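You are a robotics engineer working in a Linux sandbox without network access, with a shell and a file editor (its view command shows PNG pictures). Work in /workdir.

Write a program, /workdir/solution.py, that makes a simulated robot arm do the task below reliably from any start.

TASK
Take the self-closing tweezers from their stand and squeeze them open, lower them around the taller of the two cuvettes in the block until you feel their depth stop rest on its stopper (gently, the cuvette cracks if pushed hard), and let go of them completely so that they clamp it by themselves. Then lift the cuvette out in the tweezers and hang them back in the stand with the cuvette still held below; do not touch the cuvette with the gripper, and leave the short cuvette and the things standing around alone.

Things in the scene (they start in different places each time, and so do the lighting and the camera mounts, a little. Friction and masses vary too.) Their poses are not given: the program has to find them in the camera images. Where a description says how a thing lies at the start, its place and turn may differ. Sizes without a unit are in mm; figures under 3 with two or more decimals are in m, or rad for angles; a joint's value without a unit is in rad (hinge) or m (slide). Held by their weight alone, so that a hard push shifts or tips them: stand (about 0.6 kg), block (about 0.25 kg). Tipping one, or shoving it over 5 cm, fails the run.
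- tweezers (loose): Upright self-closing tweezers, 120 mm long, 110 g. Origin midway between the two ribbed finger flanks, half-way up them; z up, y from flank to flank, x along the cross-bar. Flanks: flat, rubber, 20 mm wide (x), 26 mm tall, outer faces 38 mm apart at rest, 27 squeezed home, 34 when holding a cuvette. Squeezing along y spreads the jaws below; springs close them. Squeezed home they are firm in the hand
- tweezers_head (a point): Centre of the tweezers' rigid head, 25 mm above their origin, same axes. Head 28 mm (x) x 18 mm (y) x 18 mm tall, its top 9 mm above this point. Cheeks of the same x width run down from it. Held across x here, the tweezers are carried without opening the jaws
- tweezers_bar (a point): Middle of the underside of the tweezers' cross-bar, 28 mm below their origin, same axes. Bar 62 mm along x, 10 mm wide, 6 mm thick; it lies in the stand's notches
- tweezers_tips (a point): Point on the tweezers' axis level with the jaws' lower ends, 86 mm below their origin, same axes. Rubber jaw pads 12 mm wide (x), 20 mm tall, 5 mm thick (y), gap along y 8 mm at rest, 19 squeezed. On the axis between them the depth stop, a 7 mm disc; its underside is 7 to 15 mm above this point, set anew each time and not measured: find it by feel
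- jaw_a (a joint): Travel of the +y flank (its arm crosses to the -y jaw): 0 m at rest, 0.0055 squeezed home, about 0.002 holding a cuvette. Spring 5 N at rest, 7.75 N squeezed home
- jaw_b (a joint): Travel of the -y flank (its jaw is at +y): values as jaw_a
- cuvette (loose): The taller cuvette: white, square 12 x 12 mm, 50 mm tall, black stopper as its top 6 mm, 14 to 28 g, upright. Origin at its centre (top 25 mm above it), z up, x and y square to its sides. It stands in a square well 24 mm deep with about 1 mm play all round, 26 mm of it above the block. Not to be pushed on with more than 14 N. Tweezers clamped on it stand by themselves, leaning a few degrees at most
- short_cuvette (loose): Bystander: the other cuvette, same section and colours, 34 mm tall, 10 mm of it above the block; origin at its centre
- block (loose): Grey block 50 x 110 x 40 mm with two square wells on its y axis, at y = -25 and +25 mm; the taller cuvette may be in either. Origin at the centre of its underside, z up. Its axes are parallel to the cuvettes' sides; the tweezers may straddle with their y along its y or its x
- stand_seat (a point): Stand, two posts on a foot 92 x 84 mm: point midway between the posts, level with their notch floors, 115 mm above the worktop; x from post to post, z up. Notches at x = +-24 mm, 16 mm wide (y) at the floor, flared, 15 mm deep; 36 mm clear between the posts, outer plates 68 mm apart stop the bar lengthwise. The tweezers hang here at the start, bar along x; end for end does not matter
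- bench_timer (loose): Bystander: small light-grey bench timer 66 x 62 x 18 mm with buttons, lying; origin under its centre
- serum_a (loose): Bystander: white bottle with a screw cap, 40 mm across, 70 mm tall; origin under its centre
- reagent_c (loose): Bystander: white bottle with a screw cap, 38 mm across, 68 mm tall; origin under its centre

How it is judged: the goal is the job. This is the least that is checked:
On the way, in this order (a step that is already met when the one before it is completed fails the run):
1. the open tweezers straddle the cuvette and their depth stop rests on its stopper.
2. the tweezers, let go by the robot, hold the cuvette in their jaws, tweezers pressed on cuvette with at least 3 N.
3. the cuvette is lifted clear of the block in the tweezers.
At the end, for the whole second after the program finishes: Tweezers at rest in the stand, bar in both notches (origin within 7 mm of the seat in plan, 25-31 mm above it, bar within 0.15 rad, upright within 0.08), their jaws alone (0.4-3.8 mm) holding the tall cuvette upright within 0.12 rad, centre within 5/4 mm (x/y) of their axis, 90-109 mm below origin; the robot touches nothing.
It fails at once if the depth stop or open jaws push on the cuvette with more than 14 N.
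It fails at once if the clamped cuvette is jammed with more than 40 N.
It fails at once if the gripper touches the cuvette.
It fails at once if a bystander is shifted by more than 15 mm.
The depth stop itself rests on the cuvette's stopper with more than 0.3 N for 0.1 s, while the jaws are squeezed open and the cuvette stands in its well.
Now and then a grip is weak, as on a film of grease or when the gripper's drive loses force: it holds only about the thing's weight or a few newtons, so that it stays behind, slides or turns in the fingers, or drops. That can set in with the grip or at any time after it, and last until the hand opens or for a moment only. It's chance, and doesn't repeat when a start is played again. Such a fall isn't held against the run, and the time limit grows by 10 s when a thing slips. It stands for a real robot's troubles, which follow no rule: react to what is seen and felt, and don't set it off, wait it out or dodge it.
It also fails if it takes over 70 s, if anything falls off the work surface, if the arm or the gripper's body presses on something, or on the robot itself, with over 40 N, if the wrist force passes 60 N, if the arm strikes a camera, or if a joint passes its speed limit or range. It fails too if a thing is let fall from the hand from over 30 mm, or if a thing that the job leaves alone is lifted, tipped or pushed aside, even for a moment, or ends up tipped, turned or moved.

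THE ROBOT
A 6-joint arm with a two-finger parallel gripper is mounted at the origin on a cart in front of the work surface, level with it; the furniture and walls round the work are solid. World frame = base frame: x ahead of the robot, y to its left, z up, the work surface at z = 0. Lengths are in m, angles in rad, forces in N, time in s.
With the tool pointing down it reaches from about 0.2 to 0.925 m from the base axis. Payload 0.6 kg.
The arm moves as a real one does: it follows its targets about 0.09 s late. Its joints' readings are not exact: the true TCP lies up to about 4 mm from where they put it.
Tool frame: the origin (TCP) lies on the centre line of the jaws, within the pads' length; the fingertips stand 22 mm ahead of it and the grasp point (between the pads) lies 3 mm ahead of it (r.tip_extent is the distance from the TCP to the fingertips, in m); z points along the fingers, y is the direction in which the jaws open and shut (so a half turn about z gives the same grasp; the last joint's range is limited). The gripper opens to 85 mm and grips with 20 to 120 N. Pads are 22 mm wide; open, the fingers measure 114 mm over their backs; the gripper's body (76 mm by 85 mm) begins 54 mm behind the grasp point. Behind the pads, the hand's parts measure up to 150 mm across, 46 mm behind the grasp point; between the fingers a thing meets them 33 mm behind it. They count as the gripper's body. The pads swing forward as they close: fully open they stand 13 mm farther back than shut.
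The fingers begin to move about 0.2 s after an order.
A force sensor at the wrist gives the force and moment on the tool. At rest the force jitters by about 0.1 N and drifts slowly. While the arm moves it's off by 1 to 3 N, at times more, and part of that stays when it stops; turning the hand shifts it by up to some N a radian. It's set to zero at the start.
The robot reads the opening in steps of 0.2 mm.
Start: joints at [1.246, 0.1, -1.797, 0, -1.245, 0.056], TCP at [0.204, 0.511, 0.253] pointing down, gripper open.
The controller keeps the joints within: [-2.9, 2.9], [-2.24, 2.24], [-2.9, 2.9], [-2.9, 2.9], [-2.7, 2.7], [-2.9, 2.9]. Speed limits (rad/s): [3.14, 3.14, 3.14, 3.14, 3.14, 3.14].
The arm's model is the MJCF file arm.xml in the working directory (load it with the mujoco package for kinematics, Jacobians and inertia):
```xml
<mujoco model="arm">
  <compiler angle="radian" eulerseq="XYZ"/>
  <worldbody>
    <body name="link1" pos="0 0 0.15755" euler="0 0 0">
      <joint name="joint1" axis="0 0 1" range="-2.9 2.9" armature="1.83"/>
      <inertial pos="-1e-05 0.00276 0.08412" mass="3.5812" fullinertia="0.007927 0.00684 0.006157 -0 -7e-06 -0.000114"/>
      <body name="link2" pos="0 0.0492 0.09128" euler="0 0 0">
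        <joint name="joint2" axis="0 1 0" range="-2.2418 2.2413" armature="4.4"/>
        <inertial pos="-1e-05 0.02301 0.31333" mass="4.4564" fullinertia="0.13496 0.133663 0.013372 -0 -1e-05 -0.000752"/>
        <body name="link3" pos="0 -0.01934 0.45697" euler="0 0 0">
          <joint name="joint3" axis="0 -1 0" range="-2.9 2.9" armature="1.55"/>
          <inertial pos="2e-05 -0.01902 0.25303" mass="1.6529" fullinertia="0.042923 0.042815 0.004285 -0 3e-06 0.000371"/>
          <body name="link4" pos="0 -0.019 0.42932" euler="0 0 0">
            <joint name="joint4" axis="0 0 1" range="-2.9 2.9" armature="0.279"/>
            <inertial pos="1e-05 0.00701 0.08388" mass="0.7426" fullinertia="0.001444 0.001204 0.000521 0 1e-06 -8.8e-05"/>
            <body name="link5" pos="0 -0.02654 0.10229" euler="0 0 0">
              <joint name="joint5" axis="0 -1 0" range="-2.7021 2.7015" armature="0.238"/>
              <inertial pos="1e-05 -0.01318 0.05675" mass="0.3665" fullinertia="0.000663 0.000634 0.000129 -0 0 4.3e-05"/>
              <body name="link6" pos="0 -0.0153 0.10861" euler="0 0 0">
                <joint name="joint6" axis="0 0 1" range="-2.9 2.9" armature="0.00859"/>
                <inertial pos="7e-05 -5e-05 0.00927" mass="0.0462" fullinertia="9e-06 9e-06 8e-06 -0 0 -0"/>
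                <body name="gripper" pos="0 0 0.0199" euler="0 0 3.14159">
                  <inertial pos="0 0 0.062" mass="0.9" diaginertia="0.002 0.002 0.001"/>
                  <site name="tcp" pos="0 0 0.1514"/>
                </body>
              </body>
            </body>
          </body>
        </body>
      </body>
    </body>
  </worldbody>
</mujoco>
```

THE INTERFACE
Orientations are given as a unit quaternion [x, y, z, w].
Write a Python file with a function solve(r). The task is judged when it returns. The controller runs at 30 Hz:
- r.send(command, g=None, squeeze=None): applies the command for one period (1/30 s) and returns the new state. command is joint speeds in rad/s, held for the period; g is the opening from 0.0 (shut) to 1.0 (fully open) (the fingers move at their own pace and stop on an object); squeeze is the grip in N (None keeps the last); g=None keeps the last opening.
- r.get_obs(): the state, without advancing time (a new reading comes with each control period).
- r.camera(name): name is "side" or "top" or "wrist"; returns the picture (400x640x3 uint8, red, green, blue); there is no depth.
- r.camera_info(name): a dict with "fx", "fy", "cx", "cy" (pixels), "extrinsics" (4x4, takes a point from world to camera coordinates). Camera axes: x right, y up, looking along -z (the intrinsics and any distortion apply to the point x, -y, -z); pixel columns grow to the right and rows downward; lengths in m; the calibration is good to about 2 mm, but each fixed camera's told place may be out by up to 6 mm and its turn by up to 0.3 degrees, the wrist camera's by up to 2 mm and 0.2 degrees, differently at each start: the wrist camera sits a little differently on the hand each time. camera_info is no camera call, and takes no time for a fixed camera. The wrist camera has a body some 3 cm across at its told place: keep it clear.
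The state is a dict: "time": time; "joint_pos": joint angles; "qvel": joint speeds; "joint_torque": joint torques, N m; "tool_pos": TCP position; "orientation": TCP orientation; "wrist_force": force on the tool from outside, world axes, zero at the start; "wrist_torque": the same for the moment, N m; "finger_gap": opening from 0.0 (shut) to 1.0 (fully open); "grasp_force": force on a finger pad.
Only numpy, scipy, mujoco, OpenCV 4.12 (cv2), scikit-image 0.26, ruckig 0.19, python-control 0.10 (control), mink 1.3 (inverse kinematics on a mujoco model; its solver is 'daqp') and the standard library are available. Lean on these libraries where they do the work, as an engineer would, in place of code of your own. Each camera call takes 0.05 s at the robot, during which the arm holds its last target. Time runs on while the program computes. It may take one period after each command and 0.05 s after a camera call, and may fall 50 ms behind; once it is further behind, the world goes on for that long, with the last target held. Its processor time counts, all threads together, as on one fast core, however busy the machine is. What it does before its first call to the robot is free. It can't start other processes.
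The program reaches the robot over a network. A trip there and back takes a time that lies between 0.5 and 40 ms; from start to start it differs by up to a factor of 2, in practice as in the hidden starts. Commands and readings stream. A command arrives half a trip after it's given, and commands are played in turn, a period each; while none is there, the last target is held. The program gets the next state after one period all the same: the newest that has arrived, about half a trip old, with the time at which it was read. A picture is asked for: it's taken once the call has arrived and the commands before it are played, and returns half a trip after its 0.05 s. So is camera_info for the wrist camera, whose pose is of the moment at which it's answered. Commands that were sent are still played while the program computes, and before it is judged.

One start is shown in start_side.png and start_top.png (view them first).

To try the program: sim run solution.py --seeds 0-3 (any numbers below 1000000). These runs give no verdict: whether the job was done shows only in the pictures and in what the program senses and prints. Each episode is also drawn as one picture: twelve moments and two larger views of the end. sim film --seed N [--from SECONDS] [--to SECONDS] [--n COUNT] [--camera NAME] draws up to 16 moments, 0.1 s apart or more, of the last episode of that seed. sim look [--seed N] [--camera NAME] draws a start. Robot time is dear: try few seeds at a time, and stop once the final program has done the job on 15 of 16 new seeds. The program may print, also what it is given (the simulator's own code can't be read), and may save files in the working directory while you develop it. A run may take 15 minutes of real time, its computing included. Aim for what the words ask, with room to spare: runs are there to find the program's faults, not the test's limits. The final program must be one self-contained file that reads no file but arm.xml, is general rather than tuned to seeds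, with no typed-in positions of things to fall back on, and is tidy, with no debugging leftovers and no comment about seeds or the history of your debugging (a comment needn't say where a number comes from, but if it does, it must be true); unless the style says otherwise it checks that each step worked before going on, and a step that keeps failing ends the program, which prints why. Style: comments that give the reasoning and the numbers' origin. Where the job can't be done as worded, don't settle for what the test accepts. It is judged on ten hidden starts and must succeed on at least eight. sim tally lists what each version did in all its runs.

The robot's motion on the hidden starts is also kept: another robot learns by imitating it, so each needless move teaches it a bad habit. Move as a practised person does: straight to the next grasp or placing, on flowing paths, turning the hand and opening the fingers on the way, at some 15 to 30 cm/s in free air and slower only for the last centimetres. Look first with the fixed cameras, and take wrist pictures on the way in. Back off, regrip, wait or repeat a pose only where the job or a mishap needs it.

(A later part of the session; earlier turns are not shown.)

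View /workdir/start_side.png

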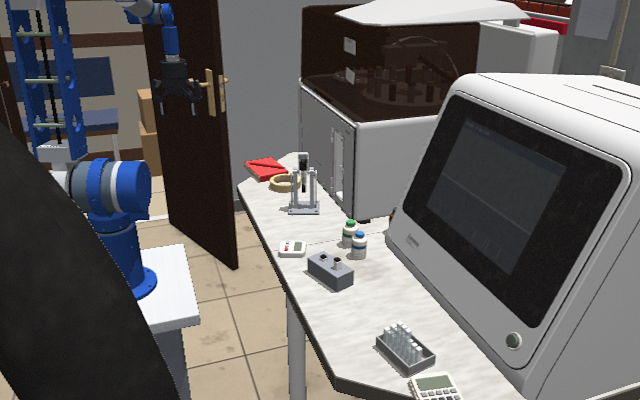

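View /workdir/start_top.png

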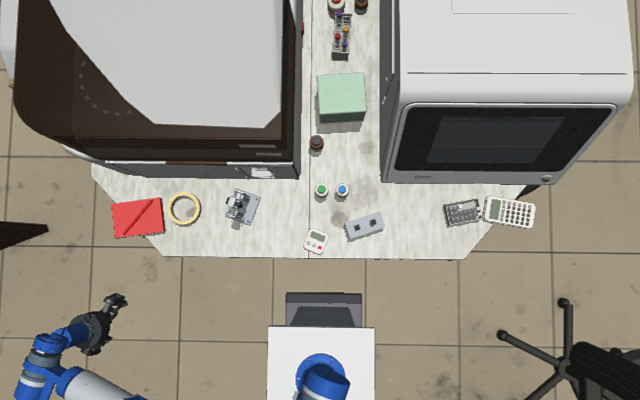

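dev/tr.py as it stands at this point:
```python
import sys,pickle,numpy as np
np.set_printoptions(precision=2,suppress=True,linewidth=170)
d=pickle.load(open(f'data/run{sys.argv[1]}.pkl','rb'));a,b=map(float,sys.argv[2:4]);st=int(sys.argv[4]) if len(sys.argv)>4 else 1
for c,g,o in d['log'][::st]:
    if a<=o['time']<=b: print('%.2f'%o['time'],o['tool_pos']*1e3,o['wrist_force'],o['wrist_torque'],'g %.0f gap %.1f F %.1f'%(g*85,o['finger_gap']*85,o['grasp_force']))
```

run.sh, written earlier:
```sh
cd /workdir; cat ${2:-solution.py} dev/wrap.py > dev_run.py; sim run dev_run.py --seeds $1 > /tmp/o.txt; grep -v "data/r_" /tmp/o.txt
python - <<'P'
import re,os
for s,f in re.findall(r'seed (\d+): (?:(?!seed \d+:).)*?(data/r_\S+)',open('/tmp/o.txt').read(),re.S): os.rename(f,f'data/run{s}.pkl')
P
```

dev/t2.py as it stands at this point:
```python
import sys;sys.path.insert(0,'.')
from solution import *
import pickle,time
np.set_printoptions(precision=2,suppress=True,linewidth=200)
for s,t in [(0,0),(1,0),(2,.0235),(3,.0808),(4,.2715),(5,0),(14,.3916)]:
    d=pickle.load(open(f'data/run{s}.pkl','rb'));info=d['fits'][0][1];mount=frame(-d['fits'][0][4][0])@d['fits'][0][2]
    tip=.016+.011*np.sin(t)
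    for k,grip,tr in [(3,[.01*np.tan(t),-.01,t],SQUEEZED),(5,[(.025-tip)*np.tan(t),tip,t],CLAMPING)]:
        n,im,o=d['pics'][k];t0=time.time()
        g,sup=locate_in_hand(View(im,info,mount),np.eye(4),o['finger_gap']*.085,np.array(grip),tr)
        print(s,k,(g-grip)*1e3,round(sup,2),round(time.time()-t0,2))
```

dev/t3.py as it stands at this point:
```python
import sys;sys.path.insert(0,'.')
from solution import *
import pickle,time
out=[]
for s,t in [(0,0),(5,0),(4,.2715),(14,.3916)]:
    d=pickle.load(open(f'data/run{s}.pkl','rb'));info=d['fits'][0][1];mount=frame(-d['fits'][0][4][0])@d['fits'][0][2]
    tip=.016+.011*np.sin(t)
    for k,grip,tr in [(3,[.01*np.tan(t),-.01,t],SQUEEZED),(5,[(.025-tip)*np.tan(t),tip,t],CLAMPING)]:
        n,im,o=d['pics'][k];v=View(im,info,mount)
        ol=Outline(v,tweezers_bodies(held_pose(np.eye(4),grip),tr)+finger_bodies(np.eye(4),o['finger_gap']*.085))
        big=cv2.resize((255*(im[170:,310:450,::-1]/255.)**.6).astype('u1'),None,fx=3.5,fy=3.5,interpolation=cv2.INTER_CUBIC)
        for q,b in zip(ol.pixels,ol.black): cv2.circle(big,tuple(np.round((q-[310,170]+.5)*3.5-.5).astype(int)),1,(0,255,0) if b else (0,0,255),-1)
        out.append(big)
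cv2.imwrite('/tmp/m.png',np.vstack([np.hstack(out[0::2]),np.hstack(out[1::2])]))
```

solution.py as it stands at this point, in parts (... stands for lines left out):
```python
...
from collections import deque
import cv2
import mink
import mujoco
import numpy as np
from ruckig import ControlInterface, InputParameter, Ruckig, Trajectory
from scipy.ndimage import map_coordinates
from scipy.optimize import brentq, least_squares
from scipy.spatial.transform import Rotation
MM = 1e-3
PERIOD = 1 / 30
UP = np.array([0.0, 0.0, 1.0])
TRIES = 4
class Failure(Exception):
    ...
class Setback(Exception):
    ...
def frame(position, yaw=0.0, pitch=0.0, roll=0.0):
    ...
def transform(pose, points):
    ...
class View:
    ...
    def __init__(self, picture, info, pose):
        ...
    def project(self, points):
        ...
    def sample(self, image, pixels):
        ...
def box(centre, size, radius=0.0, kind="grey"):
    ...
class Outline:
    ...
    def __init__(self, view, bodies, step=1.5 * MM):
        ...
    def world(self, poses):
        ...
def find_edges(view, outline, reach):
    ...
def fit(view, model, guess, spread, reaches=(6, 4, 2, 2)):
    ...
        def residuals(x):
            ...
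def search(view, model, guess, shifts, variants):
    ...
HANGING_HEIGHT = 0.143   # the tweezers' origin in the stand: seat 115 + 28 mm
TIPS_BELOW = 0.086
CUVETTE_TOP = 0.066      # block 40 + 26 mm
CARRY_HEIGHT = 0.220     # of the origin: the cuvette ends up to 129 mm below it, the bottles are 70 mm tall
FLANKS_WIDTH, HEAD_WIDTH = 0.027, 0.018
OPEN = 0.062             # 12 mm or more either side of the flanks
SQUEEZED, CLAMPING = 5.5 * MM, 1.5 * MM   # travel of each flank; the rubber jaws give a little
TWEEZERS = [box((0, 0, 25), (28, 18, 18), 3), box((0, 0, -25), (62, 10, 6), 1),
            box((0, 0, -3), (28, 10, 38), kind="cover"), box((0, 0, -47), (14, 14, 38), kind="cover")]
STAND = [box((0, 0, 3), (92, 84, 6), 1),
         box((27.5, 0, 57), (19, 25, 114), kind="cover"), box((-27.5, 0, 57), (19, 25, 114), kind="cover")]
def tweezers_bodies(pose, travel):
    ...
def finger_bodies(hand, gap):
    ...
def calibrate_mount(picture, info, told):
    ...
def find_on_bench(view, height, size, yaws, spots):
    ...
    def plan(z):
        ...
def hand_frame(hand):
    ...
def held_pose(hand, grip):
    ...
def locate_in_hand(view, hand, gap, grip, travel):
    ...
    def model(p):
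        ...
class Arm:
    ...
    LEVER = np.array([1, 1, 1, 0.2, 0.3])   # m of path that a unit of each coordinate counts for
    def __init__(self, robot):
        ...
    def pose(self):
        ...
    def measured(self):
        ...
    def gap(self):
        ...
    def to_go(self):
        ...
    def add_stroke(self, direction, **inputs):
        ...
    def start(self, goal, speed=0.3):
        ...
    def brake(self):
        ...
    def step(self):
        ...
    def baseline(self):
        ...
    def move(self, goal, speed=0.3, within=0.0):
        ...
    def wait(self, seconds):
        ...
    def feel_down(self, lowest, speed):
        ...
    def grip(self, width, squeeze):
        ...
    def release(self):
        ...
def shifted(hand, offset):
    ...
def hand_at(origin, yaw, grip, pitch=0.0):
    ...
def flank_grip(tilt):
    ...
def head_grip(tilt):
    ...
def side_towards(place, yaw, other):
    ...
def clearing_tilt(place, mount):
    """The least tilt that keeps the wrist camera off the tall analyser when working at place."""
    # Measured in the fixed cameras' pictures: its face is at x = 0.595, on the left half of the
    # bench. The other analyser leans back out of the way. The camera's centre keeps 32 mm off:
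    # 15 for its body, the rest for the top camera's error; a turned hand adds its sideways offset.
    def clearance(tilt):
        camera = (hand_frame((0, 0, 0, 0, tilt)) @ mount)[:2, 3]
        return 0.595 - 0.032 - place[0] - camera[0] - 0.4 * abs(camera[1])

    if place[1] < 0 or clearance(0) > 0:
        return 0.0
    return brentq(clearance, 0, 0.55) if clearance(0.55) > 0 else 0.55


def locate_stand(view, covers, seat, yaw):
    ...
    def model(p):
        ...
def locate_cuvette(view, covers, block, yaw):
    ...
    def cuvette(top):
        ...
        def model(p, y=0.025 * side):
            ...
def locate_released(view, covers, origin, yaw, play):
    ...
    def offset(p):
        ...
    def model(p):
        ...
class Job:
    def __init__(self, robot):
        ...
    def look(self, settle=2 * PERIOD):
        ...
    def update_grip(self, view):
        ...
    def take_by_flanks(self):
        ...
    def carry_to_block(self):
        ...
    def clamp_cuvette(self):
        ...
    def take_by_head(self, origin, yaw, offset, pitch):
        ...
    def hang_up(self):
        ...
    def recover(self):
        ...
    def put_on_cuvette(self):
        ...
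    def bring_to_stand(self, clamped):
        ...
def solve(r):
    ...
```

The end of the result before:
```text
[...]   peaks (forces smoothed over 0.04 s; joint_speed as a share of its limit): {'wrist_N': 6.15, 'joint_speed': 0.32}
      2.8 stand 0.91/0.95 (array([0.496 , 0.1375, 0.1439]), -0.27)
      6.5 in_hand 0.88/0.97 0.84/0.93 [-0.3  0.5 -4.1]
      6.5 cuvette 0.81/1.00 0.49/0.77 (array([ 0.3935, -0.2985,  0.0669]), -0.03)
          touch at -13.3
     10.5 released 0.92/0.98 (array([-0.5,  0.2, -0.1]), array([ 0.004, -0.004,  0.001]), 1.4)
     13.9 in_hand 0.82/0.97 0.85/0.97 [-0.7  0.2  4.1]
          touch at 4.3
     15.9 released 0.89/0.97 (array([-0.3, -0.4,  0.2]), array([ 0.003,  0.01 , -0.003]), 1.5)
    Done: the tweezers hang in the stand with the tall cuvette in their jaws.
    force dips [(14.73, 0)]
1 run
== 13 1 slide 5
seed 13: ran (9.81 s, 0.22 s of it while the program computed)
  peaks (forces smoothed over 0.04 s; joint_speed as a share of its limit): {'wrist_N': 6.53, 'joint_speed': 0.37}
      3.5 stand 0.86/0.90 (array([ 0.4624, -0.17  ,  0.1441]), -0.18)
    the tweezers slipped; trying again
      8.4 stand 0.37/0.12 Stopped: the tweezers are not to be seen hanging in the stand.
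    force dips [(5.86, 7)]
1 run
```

```bash
cd /workdir; python - <<'E'
s=open('solution.py').read()
a=s.index('    """The least tilt');b=s.index('    return brentq')
s=s[:a]+'''    """The least tilt that keeps the wrist camera off the analysers when working at place."""
    # At the camera's height the left analyser's face is at x = 0.595 (measured in the fixed cameras'
    # pictures), the right one's at 0.625 (measured by touch). The camera's centre keeps 32 mm off:
    # 15 for its body, the rest for the top camera's error; a turned hand adds its sideways offset.
    face = 0.595 if place[1] > 0 else 0.625

    def clearance(tilt):
        camera = (hand_frame((0, 0, 0, 0, tilt)) @ mount)[:2, 3]
        return face - 0.032 - place[0] - camera[0] - 0.4 * abs(camera[1])

    if clearance(0) > 0:
        return 0.0
'''+s[b:]
open('solution.py','w').write(s)
E
ls -t pics | head -1; cp pics/$(ls -t pics | head -1) /tmp/f.png; bash dev/run.sh 100-107
```

View /tmp/f.png

```text
film_60_13.png
seed 100: ran (17.68 s, 0.38 s of it while the program computed)
  peaks (forces smoothed over 0.04 s; joint_speed as a share of its limit): {'wrist_N': 6.3, 'joint_speed': 0.39}
      2.5 stand 0.86/0.88 (array([0.4724, 0.2952, 0.1443]), -0.36)
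      6.1 in_hand 0.80/0.95 0.80/0.95 [-0.   1.6 -5.2]
      6.1 cuvette 0.63/0.00 0.83/1.00 (array([ 0.4248, -0.1065,  0.067 ]), 0.47)
          touch at -14.0
     10.3 released 0.91/0.98 (array([ 0.6, -0.2, -0.2]), array([ 0.002,  0.001, -0.003]), 1.5)
     13.8 in_hand 0.85/0.94 0.86/0.96 [ 0.3  1.2 -9.9]
          touch at 0.3
     16.3 released 0.87/0.89 (array([-0.5, -0.8, -1.7]), array([-0.004, -0.004, -0.   ]), 1.4)
    Done: the tweezers hang in the stand with the tall cuvette in their jaws.
    force dips []
seed 101: ran (17.73 s, 0.39 s of it while the program computed)
  peaks (forces smoothed over 0.04 s; joint_speed as a share of its limit): {'wrist_N': 6.14, 'joint_speed': 0.24}
      3.5 stand 0.87/0.93 (array([ 0.5047, -0.1929,  0.144 ]), 0.08)
      7.0 in_hand 0.85/0.97 0.85/0.97 [-0.   1.5 -7.3]
      7.1 cuvette 0.83/1.00 0.73/0.23 (array([0.4124, 0.2242, 0.0666]), 0.12)
          touch at -9.1
     10.4 released 0.90/0.92 (array([-0.1,  0.7, -0.2]), array([ 0.001, -0.003, -0.015]), 1.5)
     13.8 in_hand 0.89/0.99 0.89/0.98 [ 0.   0.6 -4.2]
          touch at 0.4
     16.4 released 0.87/0.92 (array([-0.5, -0.7, -1.2]), array([ 0.   , -0.002, -0.002]), 1.3)
    Done: the tweezers hang in the stand with the tall cuvette in their jaws.
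    force dips []
seed 102: ran (15.62 s, 0.38 s of it while the program computed)
  peaks (forces smoothed over 0.04 s; joint_speed as a share of its limit): {'wrist_N': 5.74, 'joint_speed': 0.56}
      2.7 stand 0.88/0.90 (array([0.5059, 0.1481, 0.1436]), -0.15)
      5.8 in_hand 0.87/0.96 0.88/0.97 [-0.1  1.7 -6.8]
      5.9 cuvette 0.84/1.00 0.61/0.27 (array([ 0.4607, -0.0697,  0.067 ]), 0.44)
          touch at -8.0
      9.0 released 0.82/0.92 (array([ 0.,  1., -0.]), array([ 0.002, -0.001, -0.011]), 1.4)
     11.8 in_hand 0.91/0.98 0.71/0.67 [-0.6  0.4  6. ]
          touch at 0.8
     14.3 released 0.83/0.89 (array([-0.4, -1. , -1.8]), array([ 0.008, -0.004, -0.004]), 1.3)
    Done: the tweezers hang in the stand with the tall cuvette in their jaws.
    force dips []
seed 103: ran (16.5 s, 0.39 s of it while the program computed)
  peaks (forces smoothed over 0.04 s; joint_speed as a share of its limit): {'wrist_N': 6.3, 'joint_speed': 0.3}
      3.5 stand 0.89/0.91 (array([ 0.4605, -0.2123,  0.1441]), 0.3)
      6.8 in_hand 0.80/0.91 0.69/0.92 [-0.2  1.5 -4.3]
      6.9 cuvette 0.67/0.00 0.89/0.95 (array([0.466 , 0.1035, 0.0668]), -0.03)
          touch at -6.4
      9.6 released 0.78/0.87 (array([ 0.7,  2.7, -0. ]), array([ 0.011,  0.004, -0.026]), 1.5)
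     12.6 in_hand 0.79/0.88 0.82/0.88 [-0.1 -0.6 -1.4]
          touch at 0.5
     15.2 released 0.88/0.85 (array([-0.6, -0.6, -1.2]), array([-0.002, -0.007, -0.   ]), 1.3)
    Done: the tweezers hang in the stand with the tall cuvette in their jaws.
    force dips []
seed 104: ran (16.46 s, 0.38 s of it while the program computed)
  peaks (forces smoothed over 0.04 s; joint_speed as a share of its limit): {'wrist_N': 6.48, 'joint_speed': 0.36}
      2.4 stand 0.87/0.87 (array([0.4232, 0.2639, 0.1441]), -0.29)
      5.8 in_hand 0.89/0.97 0.86/0.96 [ 0.3  1.5 -7.9]
      5.9 cuvette 0.55/0.50 0.85/0.91 (array([ 0.5335, -0.1396,  0.0672]), 0.07)
          touch at -8.6
      9.2 released 0.91/0.97 (array([-0.7,  0.9, -0.2]), array([-0.003, -0.006, -0.009]), 1.4)
     12.6 in_hand 0.88/0.96 0.88/0.96 [-0.3  0.8 -1. ]
          touch at 0.4
     15.1 released 0.86/0.85 (array([ 0.3, -0.8,  0. ]), array([ 0.008,  0.018, -0.007]), 1.5)
    Done: the tweezers hang in the stand with the tall cuvette in their jaws.
    force dips []
seed 105: ran (17.21 s, 0.37 s of it while the program computed)
  peaks (forces smoothed over 0.04 s; joint_speed as a share of its limit): {'wrist_N': 5.68, 'joint_speed': 0.25}
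      2.4 stand 0.90/0.94 (array([0.494 , 0.278 , 0.1436]), 0.02)
      6.0 in_hand 0.84/0.95 0.82/0.92 [-0.1  1.  -2.9]
      6.1 cuvette 0.84/1.00 0.58/0.02 (array([ 0.4834, -0.1811,  0.067 ]), 0.13)
          touch at -11.7
      9.8 released 0.91/0.96 (array([ 0.1, -0. , -0.2]), array([ 0.007,  0.003, -0.003]), 1.5)
     13.3 in_hand 0.82/0.93 0.82/0.93 [  0.2   0.6 -15.8]
          touch at 0.6
     15.9 released 0.86/0.85 (array([-0.5, -0.9, -1. ]), array([ 0.003,  0.005, -0.003]), 1.3)
    Done: the tweezers hang in the stand with the tall cuvette in their jaws.
    force dips [(10.62, 32)]
seed 106: ran (17.85 s, 0.38 s of it while the program computed)
  peaks (forces smoothed over 0.04 s; joint_speed as a share of its limit): {'wrist_N': 6.41, 'joint_speed': 0.24}
      3.6 stand 0.88/0.89 (array([ 0.4861, -0.1953,  0.1446]), -0.02)
      7.2 in_hand 0.85/0.97 0.85/0.97 [ 0.2  2.  -5.6]
      7.2 cuvette 0.86/1.00 0.69/0.00 (array([0.4213, 0.2736, 0.0671]), -0.08)
          touch at -8.0
     10.5 released 0.84/0.92 (array([ 0.3, -0.3, -0. ]), array([-0.007, -0.002, -0.004]), 1.5)
     13.9 in_hand 0.80/0.89 0.78/0.85 [ 0.2  0.9 -2.1]
          touch at 0.6
     16.5 released 0.79/0.82 (array([-0.4, -0.6, -0.7]), array([-0.006, -0.005,  0.001]), 1.4)
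    Done: the tweezers hang in the stand with the tall cuvette in their jaws.
    force dips []
seed 107: ran (17.87 s, 0.38 s of it while the program computed)
  peaks (forces smoothed over 0.04 s; joint_speed as a share of its limit): {'wrist_N': 6.81, 'joint_speed': 0.24}
      2.6 stand 0.90/0.97 (array([0.4607, 0.1337, 0.144 ]), 0.2)
      6.2 in_hand 0.83/0.93 0.83/0.93 [-0.2  1.  -5.1]
      6.3 cuvette 0.63/0.00 0.84/0.98 (array([ 0.4203, -0.3301,  0.0669]), 0.32)
          touch at -13.5
     10.4 released 0.87/0.96 (array([ 0.6, -0.3, -0.1]), array([-0.   ,  0.012, -0.003]), 1.5)
     13.9 in_hand 0.83/0.90 0.82/0.91 [ 0.6  4.6 -9.2]
          touch at -0.6
     16.5 released 0.85/0.87 (array([ 0.3, -0.4, -0.1]), array([ 0.002,  0.004, -0.005]), 1.5)
    Done: the tweezers hang in the stand with the tall cuvette in their jaws.
    force dips [(11.78, 20)]
8 run
```

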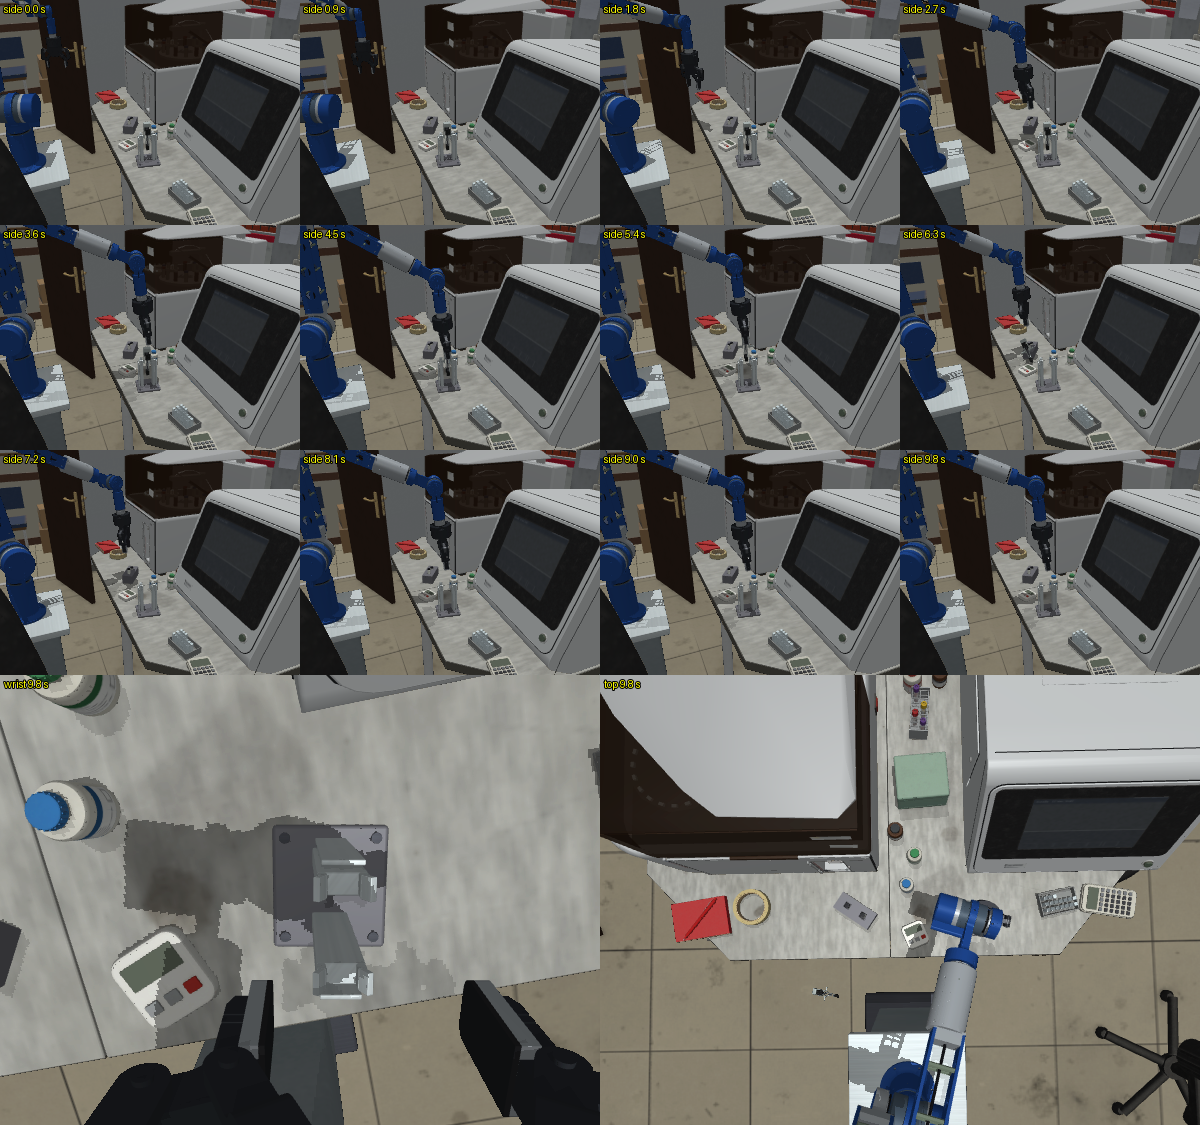

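```bash
cd /workdir; python dev/tr.py 105 10.3 10.9; python - <<'E'
import sys;sys.path.insert(0,'.')
from solution import *
import pickle
A=[];B=[]
for s in range(100,108):
    d=pickle.load(open(f'data/run{s}.pkl','rb'));v=View(d['side'],d['side_i'],np.linalg.inv(d['side_i']['extrinsics']))
    for L,P,h in ((A,np.r_[d['fits'][1][4][0][:2],.09],50),(B,np.r_[d['fits'][4][4][0][:2],.04],30)):
        u,w=v.project(P).astype(int);L.append(cv2.resize(d['side'][w-h:w+h,u-30:u+30,::-1],None,fx=4,fy=4,interpolation=cv2.INTER_CUBIC))
cv2.imwrite('/tmp/m.png',np.vstack([np.hstack(A),np.hstack(B)]))
E
sed -n 1,250p solution.py; python -m pyflakes solution.py; awk 'length>120' solution.py
```

View /tmp/m.png

```text
10.32 [ 481.16 -181.54  181.26] [ 0.72 -0.94  0.32] [ 0.    0.14 -0.02] g 0 gap 18.9 F 0.0
10.36 [ 481.28 -181.6   181.41] [ 1.39 -0.84  2.33] [ 0.06  0.08 -0.01] g 0 gap 16.3 F 63.4
10.39 [ 481.27 -181.61  181.39] [ 0.79 -0.67  2.84] [ 0.05  0.1  -0.01] g 0 gap 16.3 F 63.8
10.43 [ 481.28 -181.6   181.4 ] [ 0.58 -0.61  3.13] [ 0.07  0.1  -0.01] g 0 gap 16.3 F 63.8
10.46 [ 481.25 -181.62  181.37] [ 0.51 -0.59  3.21] [ 0.07  0.1  -0.01] g 0 gap 16.3 F 63.8
10.49 [ 481.26 -181.59  181.39] [ 0.47 -0.61  3.33] [ 0.08  0.1  -0.02] g 0 gap 16.3 F 63.8
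10.53 [ 481.25 -181.6   181.38] [ 0.57 -0.66  3.39] [ 0.09  0.1  -0.03] g 0 gap 16.3 F 63.8
10.56 [ 481.22 -181.59  181.36] [ 0.88 -0.47  3.08] [ 0.06  0.08 -0.02] g 0 gap 16.3 F 63.8
10.59 [ 480.99 -181.5   181.46] [ 0.88 -0.83 -0.24] [ 0.02  0.06 -0.02] g 0 gap 16.3 F 63.3
10.62 [ 480.39 -181.27  181.81] [ 0.17 -1.19 -2.29] [-0.02  0.19 -0.02] g 0 gap 17.2 F 31.9
10.66 [ 479.74 -181.03  182.93] [ 0.17 -1.31 -3.13] [ 0.01  0.16 -0.02] g 0 gap 17.2 F 31.7
10.69 [ 479.4  -180.89  185.17] [-0.44  0.15 -2.51] [ 0.03  0.16 -0.03] g 0 gap 17.2 F 28.9
10.72 [ 479.33 -180.86  188.59] [-0.31 -0.02 -1.79] [ 0.01  0.15 -0.02] g 0 gap 17.2 F 28.1
10.76 [ 479.48 -180.94  192.93] [ 0.12 -1.02 -2.64] [ 0.02  0.2  -0.01] g 0 gap 17.2 F 27.8
10.79 [ 479.83 -181.08  198.05] [ 1.21 -2.08 -2.54] [-0.01  0.19 -0.01] g 0 gap 17.2 F 27.8
10.82 [ 480.2  -181.24  203.49] [ 1.76 -1.64 -2.13] [ 0.    0.18 -0.01] g 0 gap 17.2 F 27.7
10.86 [ 480.6  -181.38  209.09] [ 1.28 -1.42 -2.15] [-0.    0.15 -0.03] g 0 gap 17.2 F 27.7
10.89 [ 480.89 -181.49  214.62] [ 1.34 -0.7  -1.49] [ 0.    0.16 -0.02] g 0 gap 17.2 F 27.7
"""Move the tall cuvette from its block to the stand, held in the self-closing tweezers.

The top camera finds stand and block to about a centimetre. On the way in to each, a box model
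is fitted to the edges in a wrist picture, which places them relative to the hand and so
cancels the arm's own error. Heights are found by feel.

The tweezers are taken by their flanks (squeezed open) and later by their head (jaws left shut).
The head is taken across its y, with the fingertips just above the flanks: the hand then needs
no quarter turn, and its 150 mm width never points at the analyser behind the work.
"""

from collections import deque

import cv2
import mink
import mujoco
import numpy as np
from ruckig import ControlInterface, InputParameter, Ruckig, Trajectory
from scipy.ndimage import map_coordinates
from scipy.optimize import brentq, least_squares
from scipy.spatial.transform import Rotation

MM = 1e-3
PERIOD = 1 / 30
UP = np.array([0.0, 0.0, 1.0])
TRIES = 4


class Failure(Exception):
    """The job cannot go on."""


class Setback(Exception):
    """A step did not work, but can be tried again."""


def frame(position, yaw=0.0, pitch=0.0, roll=0.0):
    """4x4 pose: turned by yaw about z, then pitch about its y, then roll about its x."""
    pose = np.eye(4)
    pose[:3, :3] = Rotation.from_euler("ZYX", [yaw, pitch, roll]).as_matrix()
    pose[:3, 3] = position
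    return pose


def transform(pose, points):
    return np.asarray(points) @ pose[:3, :3].T + pose[:3, 3]


class View:
    """A picture with its camera's pose. Brightness is kept as a logarithm, so that an
    edge has the same contrast in light and in shadow."""

    def __init__(self, picture, info, pose):
        self.info, self.pose, self.inverse = info, pose, np.linalg.inv(pose)
        grey = cv2.cvtColor(picture, cv2.COLOR_RGB2GRAY).astype(np.float32)
        self.grey = cv2.GaussianBlur(grey, (0, 0), 0.7)

    def project(self, points):
        p, k = transform(self.inverse, points), self.info
        return np.stack([k["cx"] - k["fx"] * p[..., 0] / p[..., 2],
                         k["cy"] + k["fy"] * p[..., 1] / p[..., 2]], axis=-1)

    def sample(self, image, pixels):
        return map_coordinates(image, [pixels[..., 1], pixels[..., 0]], order=1, mode="nearest")


def box(centre, size, radius=0.0, kind="grey"):
    """A part of a model, in mm. kind: "black" is darker than anything behind it, "grey" may
    be either, "cover" only hides other parts."""
    return np.array(centre) * MM, np.array(size) * MM / 2, radius * MM, kind


class Outline:
    """Points on the silhouettes of a set of boxes, as far as a view can see them.
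    bodies is a list of (pose, boxes)."""

    def __init__(self, view, bodies, step=1.5 * MM):
        eye = view.pose[:3, 3]
        parts = [(i, pose, part) for i, (pose, boxes) in enumerate(bodies) for part in boxes]
        rows = []
        for index, (body, pose, (centre, half, radius, kind)) in enumerate(parts):
            if kind == "cover":
                continue
            local_eye, core = (eye - pose[:3, 3]) @ pose[:3, :3] - centre, half - radius
            for a, b, c in ((0, 1, 2), (1, 2, 0), (2, 0, 1)):
                for sb, sc in ((1, 1), (1, -1), (-1, 1), (-1, -1)):
                    if (sb * local_eye[b] > core[b]) == (sc * local_eye[c] > core[c]):
                        continue
                    count = int(np.clip(2 * core[a] / step, 1, 24))
                    p = np.zeros((count, 3))
                    p[:, a] = np.linspace(-core[a], core[a], count + 2)[1:-1]
                    p[:, b], p[:, c] = sb * core[b], sc * core[c]
                    out = np.zeros(3)
                    out[b], out[c] = p[0, c] - local_eye[c], local_eye[b] - p[0, b]
                    out *= np.sign(sb * out[b] + sc * out[c]) / np.linalg.norm(out)
                    along = np.eye(3)[a]
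                    rows.append(np.c_[p + centre + radius * out, np.tile(
                        np.r_[pose[:3, :3] @ along, pose[:3, :3] @ out, body, index, kind == "black"],
                        (count, 1))])
        rows = np.vstack(rows)
        self.local, self.body = rows[:, :3], rows[:, 9].astype(int)
        world = self.world([pose for pose, _ in bodies])
        pixels = view.project(world)
        seen = np.all((pixels > 4) & (pixels < np.array(view.grey.shape[::-1]) - 5), axis=1)
        for index, (_, pose, (centre, half, _, _)) in enumerate(parts):
            # Slab test of the rays from the eye to the points.
            start = (eye - pose[:3, 3]) @ pose[:3, :3] - centre
            rays = (world - eye) @ pose[:3, :3] + 1e-12
            t = np.stack([(-half - start) / rays, (half - start) / rays])
            enter, leave = t.min(axis=0).max(axis=1), t.max(axis=0).min(axis=1)
            seen &= ~((enter < leave) & (enter < 0.997) & (rows[:, 10] != index))
        tangent = view.project(world + MM * rows[:, 3:6]) - pixels
        outward = view.project(world + MM * rows[:, 6:9]) - pixels
        normal = tangent[:, ::-1] * [1, -1]
        normal *= (np.sign(np.sum(normal * outward, axis=1)) / np.linalg.norm(normal, axis=1))[:, None]
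        self.local, self.body, self.black = self.local[seen], self.body[seen], rows[seen, 11] > 0
        self.pixels, self.normal = pixels[seen], normal[seen]

    def world(self, poses):
        poses = np.array(poses)[self.body]
        return np.einsum("nij,nj->ni", poses[:, :3, :3], self.local) + poses[:, :3, 3]


def find_edges(view, outline, reach):
    """For each outline point the offset in pixels along its normal to the best edge, and
    that edge's contrast (its step over its brightness: the same in light and in shadow)."""
    offsets = np.arange(-reach - 1, reach + 1.25, 0.5)
    centres = outline.pixels[:, None] + offsets[:, None] * outline.normal[:, None]
    tangent = (outline.normal[:, ::-1] * [1, -1])[:, None]
    profile = sum(view.sample(view.grey, centres + s * tangent) for s in (-1.5, 0, 1.5)) / 3
    slope = profile[:, 2:] - profile[:, :-2]
    slope = np.where(outline.black[:, None], slope, np.abs(slope))
    offsets = offsets[2:-2]
    left, middle, right = slope[:, :-2], slope[:, 1:-1], slope[:, 2:]
    contrast = np.where((middle >= left) & (middle > right), middle, 0) / (profile[:, 2:-2] + 20)
    pick = np.arange(len(slope)), (contrast * np.exp(-(offsets / reach) ** 2)).argmax(axis=1)
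    shift = 0.25 * (right - left)[pick] / np.maximum((2 * middle - left - right)[pick], 1e-6)
    return np.where(contrast[pick] > 0, offsets[pick[1]] + shift, 0), np.maximum(contrast[pick], 0)


def fit(view, model, guess, spread, reaches=(6, 4, 2, 2)):
    """Fit model(parameters) to the picture's edges; spread is how far the guess may be out.
    Returns the parameters and the shares of the whole outline and of its black parts that
    lie on an edge."""
    guess, spread = np.array(guess, float), np.array(spread, float)
    scaled = np.zeros(len(guess))
    for reach in reaches:
        outline = Outline(view, model(guess + scaled * spread))
        offset, contrast = find_edges(view, outline, reach)
        # Neighbouring points see much the same pixels, so each counts for less than one.
        weight = 0.7 * np.minimum(contrast / 0.12, 1)

        def residuals(x):
            poses = [pose for pose, _ in model(guess + x * spread)]
            moved = np.sum((view.project(outline.world(poses)) - outline.pixels) * outline.normal, axis=1)
            # Cauchy loss on the edges only: shadows give false edges.
            error = (moved - offset) / (reach / 4)
            return np.r_[weight * np.sign(error) * np.sqrt(np.log1p(error ** 2)), x]

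        scaled = least_squares(residuals, scaled, max_nfev=3).x
    outline = Outline(view, model(guess + scaled * spread))
    offset, contrast = find_edges(view, outline, 3)
    on_edge = (np.abs(offset) < 1.2) & (contrast > np.where(outline.black, 0.1, 0.025))
    black = on_edge[outline.black]
    return guess + scaled * spread, on_edge.sum() / max(len(on_edge), 20), black.sum() / max(len(black), 10)


def search(view, model, guess, shifts, variants):
    """Coarse search before a fit: the best of the variants of the guess, each tried with its
    first two parameters changed by up to shifts."""
    smooth = cv2.GaussianBlur(np.log(view.grey + 20), (0, 0), 1.5)
    gradient = cv2.Sobel(smooth, cv2.CV_32F, 1, 0) / 8, cv2.Sobel(smooth, cv2.CV_32F, 0, 1) / 8
    steps = np.linspace(-1, 1, 23)
    grid = np.stack(np.meshgrid(steps, steps), axis=-1).reshape(-1, 2) * shifts
    best = []
    for variant in variants:
        start = np.add(guess, variant)
        outline = Outline(view, model(start), step=3 * MM)
        moves = [view.project(outline.world([pose for pose, _ in model(start + MM * unit)])) - outline.pixels
                 for unit in np.eye(len(start))[:2]]
        pixels = (outline.pixels + np.tensordot(grid / MM, moves, 1)).astype(np.float32)
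        slope = sum(cv2.remap(g, pixels, None, cv2.INTER_LINEAR) * n for g, n in zip(gradient, outline.normal.T))
        score = np.where(outline.black, 2 * np.tanh(slope / 0.1), np.tanh(np.abs(slope) / 0.04)).mean(axis=1)
        start[:2] += grid[score.argmax()]
        best.append((score.max(), start))
    return max(best, key=lambda item: item[0])[1]


# Sizes from the task's text; edge radii, thicknesses and the stand's posts from close-up pictures.
HANGING_HEIGHT = 0.143   # the tweezers' origin in the stand: seat 115 + 28 mm
TIPS_BELOW = 0.086
CUVETTE_TOP = 0.066      # block 40 + 26 mm
CARRY_HEIGHT = 0.220     # of the origin: the cuvette ends up to 129 mm below it, the bottles are 70 mm tall
FLANKS_WIDTH, HEAD_WIDTH = 0.027, 0.018
OPEN = 0.062             # 12 mm or more either side of the flanks
SQUEEZED, CLAMPING = 5.5 * MM, 1.5 * MM   # travel of each flank; the rubber jaws give a little

TWEEZERS = [box((0, 0, 25), (28, 18, 18), 3), box((0, 0, -25), (62, 10, 6), 1),
            box((0, 0, -3), (28, 10, 38), kind="cover"), box((0, 0, -47), (14, 14, 38), kind="cover")]
STAND = [box((0, 0, 3), (92, 84, 6), 1),
         box((27.5, 0, 57), (19, 25, 114), kind="cover"), box((-27.5, 0, 57), (19, 25, 114), kind="cover")]


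def tweezers_bodies(pose, travel):
    sides = [(pose @ frame((0, -s * travel, 0)),
              [box((0, 17 * s, 0), (20, 4, 26), 1.3, "black"), box((0, -6.5 * s, -76), (12, 5, 20), 1, "black")])
             for s in (1, -1)]
    return [(pose, TWEEZERS)] + sides


def finger_bodies(hand, gap):
    """The fingers as things that hide the view; hand is the pose of the shut fingertips."""
    back = 13 * (gap / 0.085) ** 2
    return [(hand, [part for s in (1, -1) for part in (
        box((0, s * (gap / MM / 2 + 4.5), -back - 20), (23, 8, 38), kind="cover"),
        box((0, s * (gap / MM / 2 + 12), -back - 30), (16, 12, 44), kind="cover"),
        box((0, s * (gap / MM / 2 + 22), -back - 58), (36, 32, 36), kind="cover"))])]


def calibrate_mount(picture, info, told):
    """The wrist camera's pose in the hand, its place corrected by where it sees the open pads.
    The pads' outline is the mean of that seen in pictures from many starts."""
    pads = [part for s in (1, -1) for part in (
        box((0, 44.2 * s, -30.8), (19.5, 5, 30), kind="black"),
        box((0, 48 * s, -30), (24, 4, 34), kind="cover"), box((0, 45 * s, -52), (22, 10, 12), kind="cover"))]
    shift, support, _ = fit(View(picture, info, told), lambda p: [(frame(p), pads)], np.zeros(3), [MM] * 3, (8, 4, 2))
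    return frame(-shift) @ told if support > 0.6 else told


def find_on_bench(view, height, size, yaws, spots):
    """(x, y, yaw) of the rectangle with that size and height that has dark spots (x, y, z) on it."""
    cell = 2.5 * MM
    x, y = np.meshgrid(np.arange(0.33, 0.64, cell), np.arange(-0.42, 0.42, cell), indexing="ij")

    def plan(z):
        pixels = view.project(np.stack([x, y, np.full_like(x, z)], axis=-1)).astype(np.float32)
        return np.log(cv2.remap(view.grey, pixels, None, cv2.INTER_LINEAR) + 20)

    image = plan(height)
    gx, gy = cv2.Sobel(image, cv2.CV_32F, 0, 1) / 8, cv2.Sobel(image, cv2.CV_32F, 1, 0) / 8
    # With the gradient's angle doubled an edge counts whichever side is darker, and clutter cancels.
    norm = gx ** 2 + gy ** 2 + 0.03 ** 2
    cos2, sin2 = (gx ** 2 - gy ** 2) / norm, 2 * gx * gy / norm
    dark = cv2.morphologyEx(plan(spots[0][2]), cv2.MORPH_BLACKHAT, np.ones((11, 11), np.uint8))
    dark = np.minimum(cv2.dilate(dark, np.ones((3, 3), np.uint8)), 0.6)
    a, b = np.mgrid[-26:27, -26:27] * cell
    scores = []
    for yaw in yaws:
        c, s = float(np.cos(yaw)), float(np.sin(yaw))
        u, v = np.abs(a * c + b * s) - size[0] / 2, np.abs(b * c - a * s) - size[1] / 2
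```

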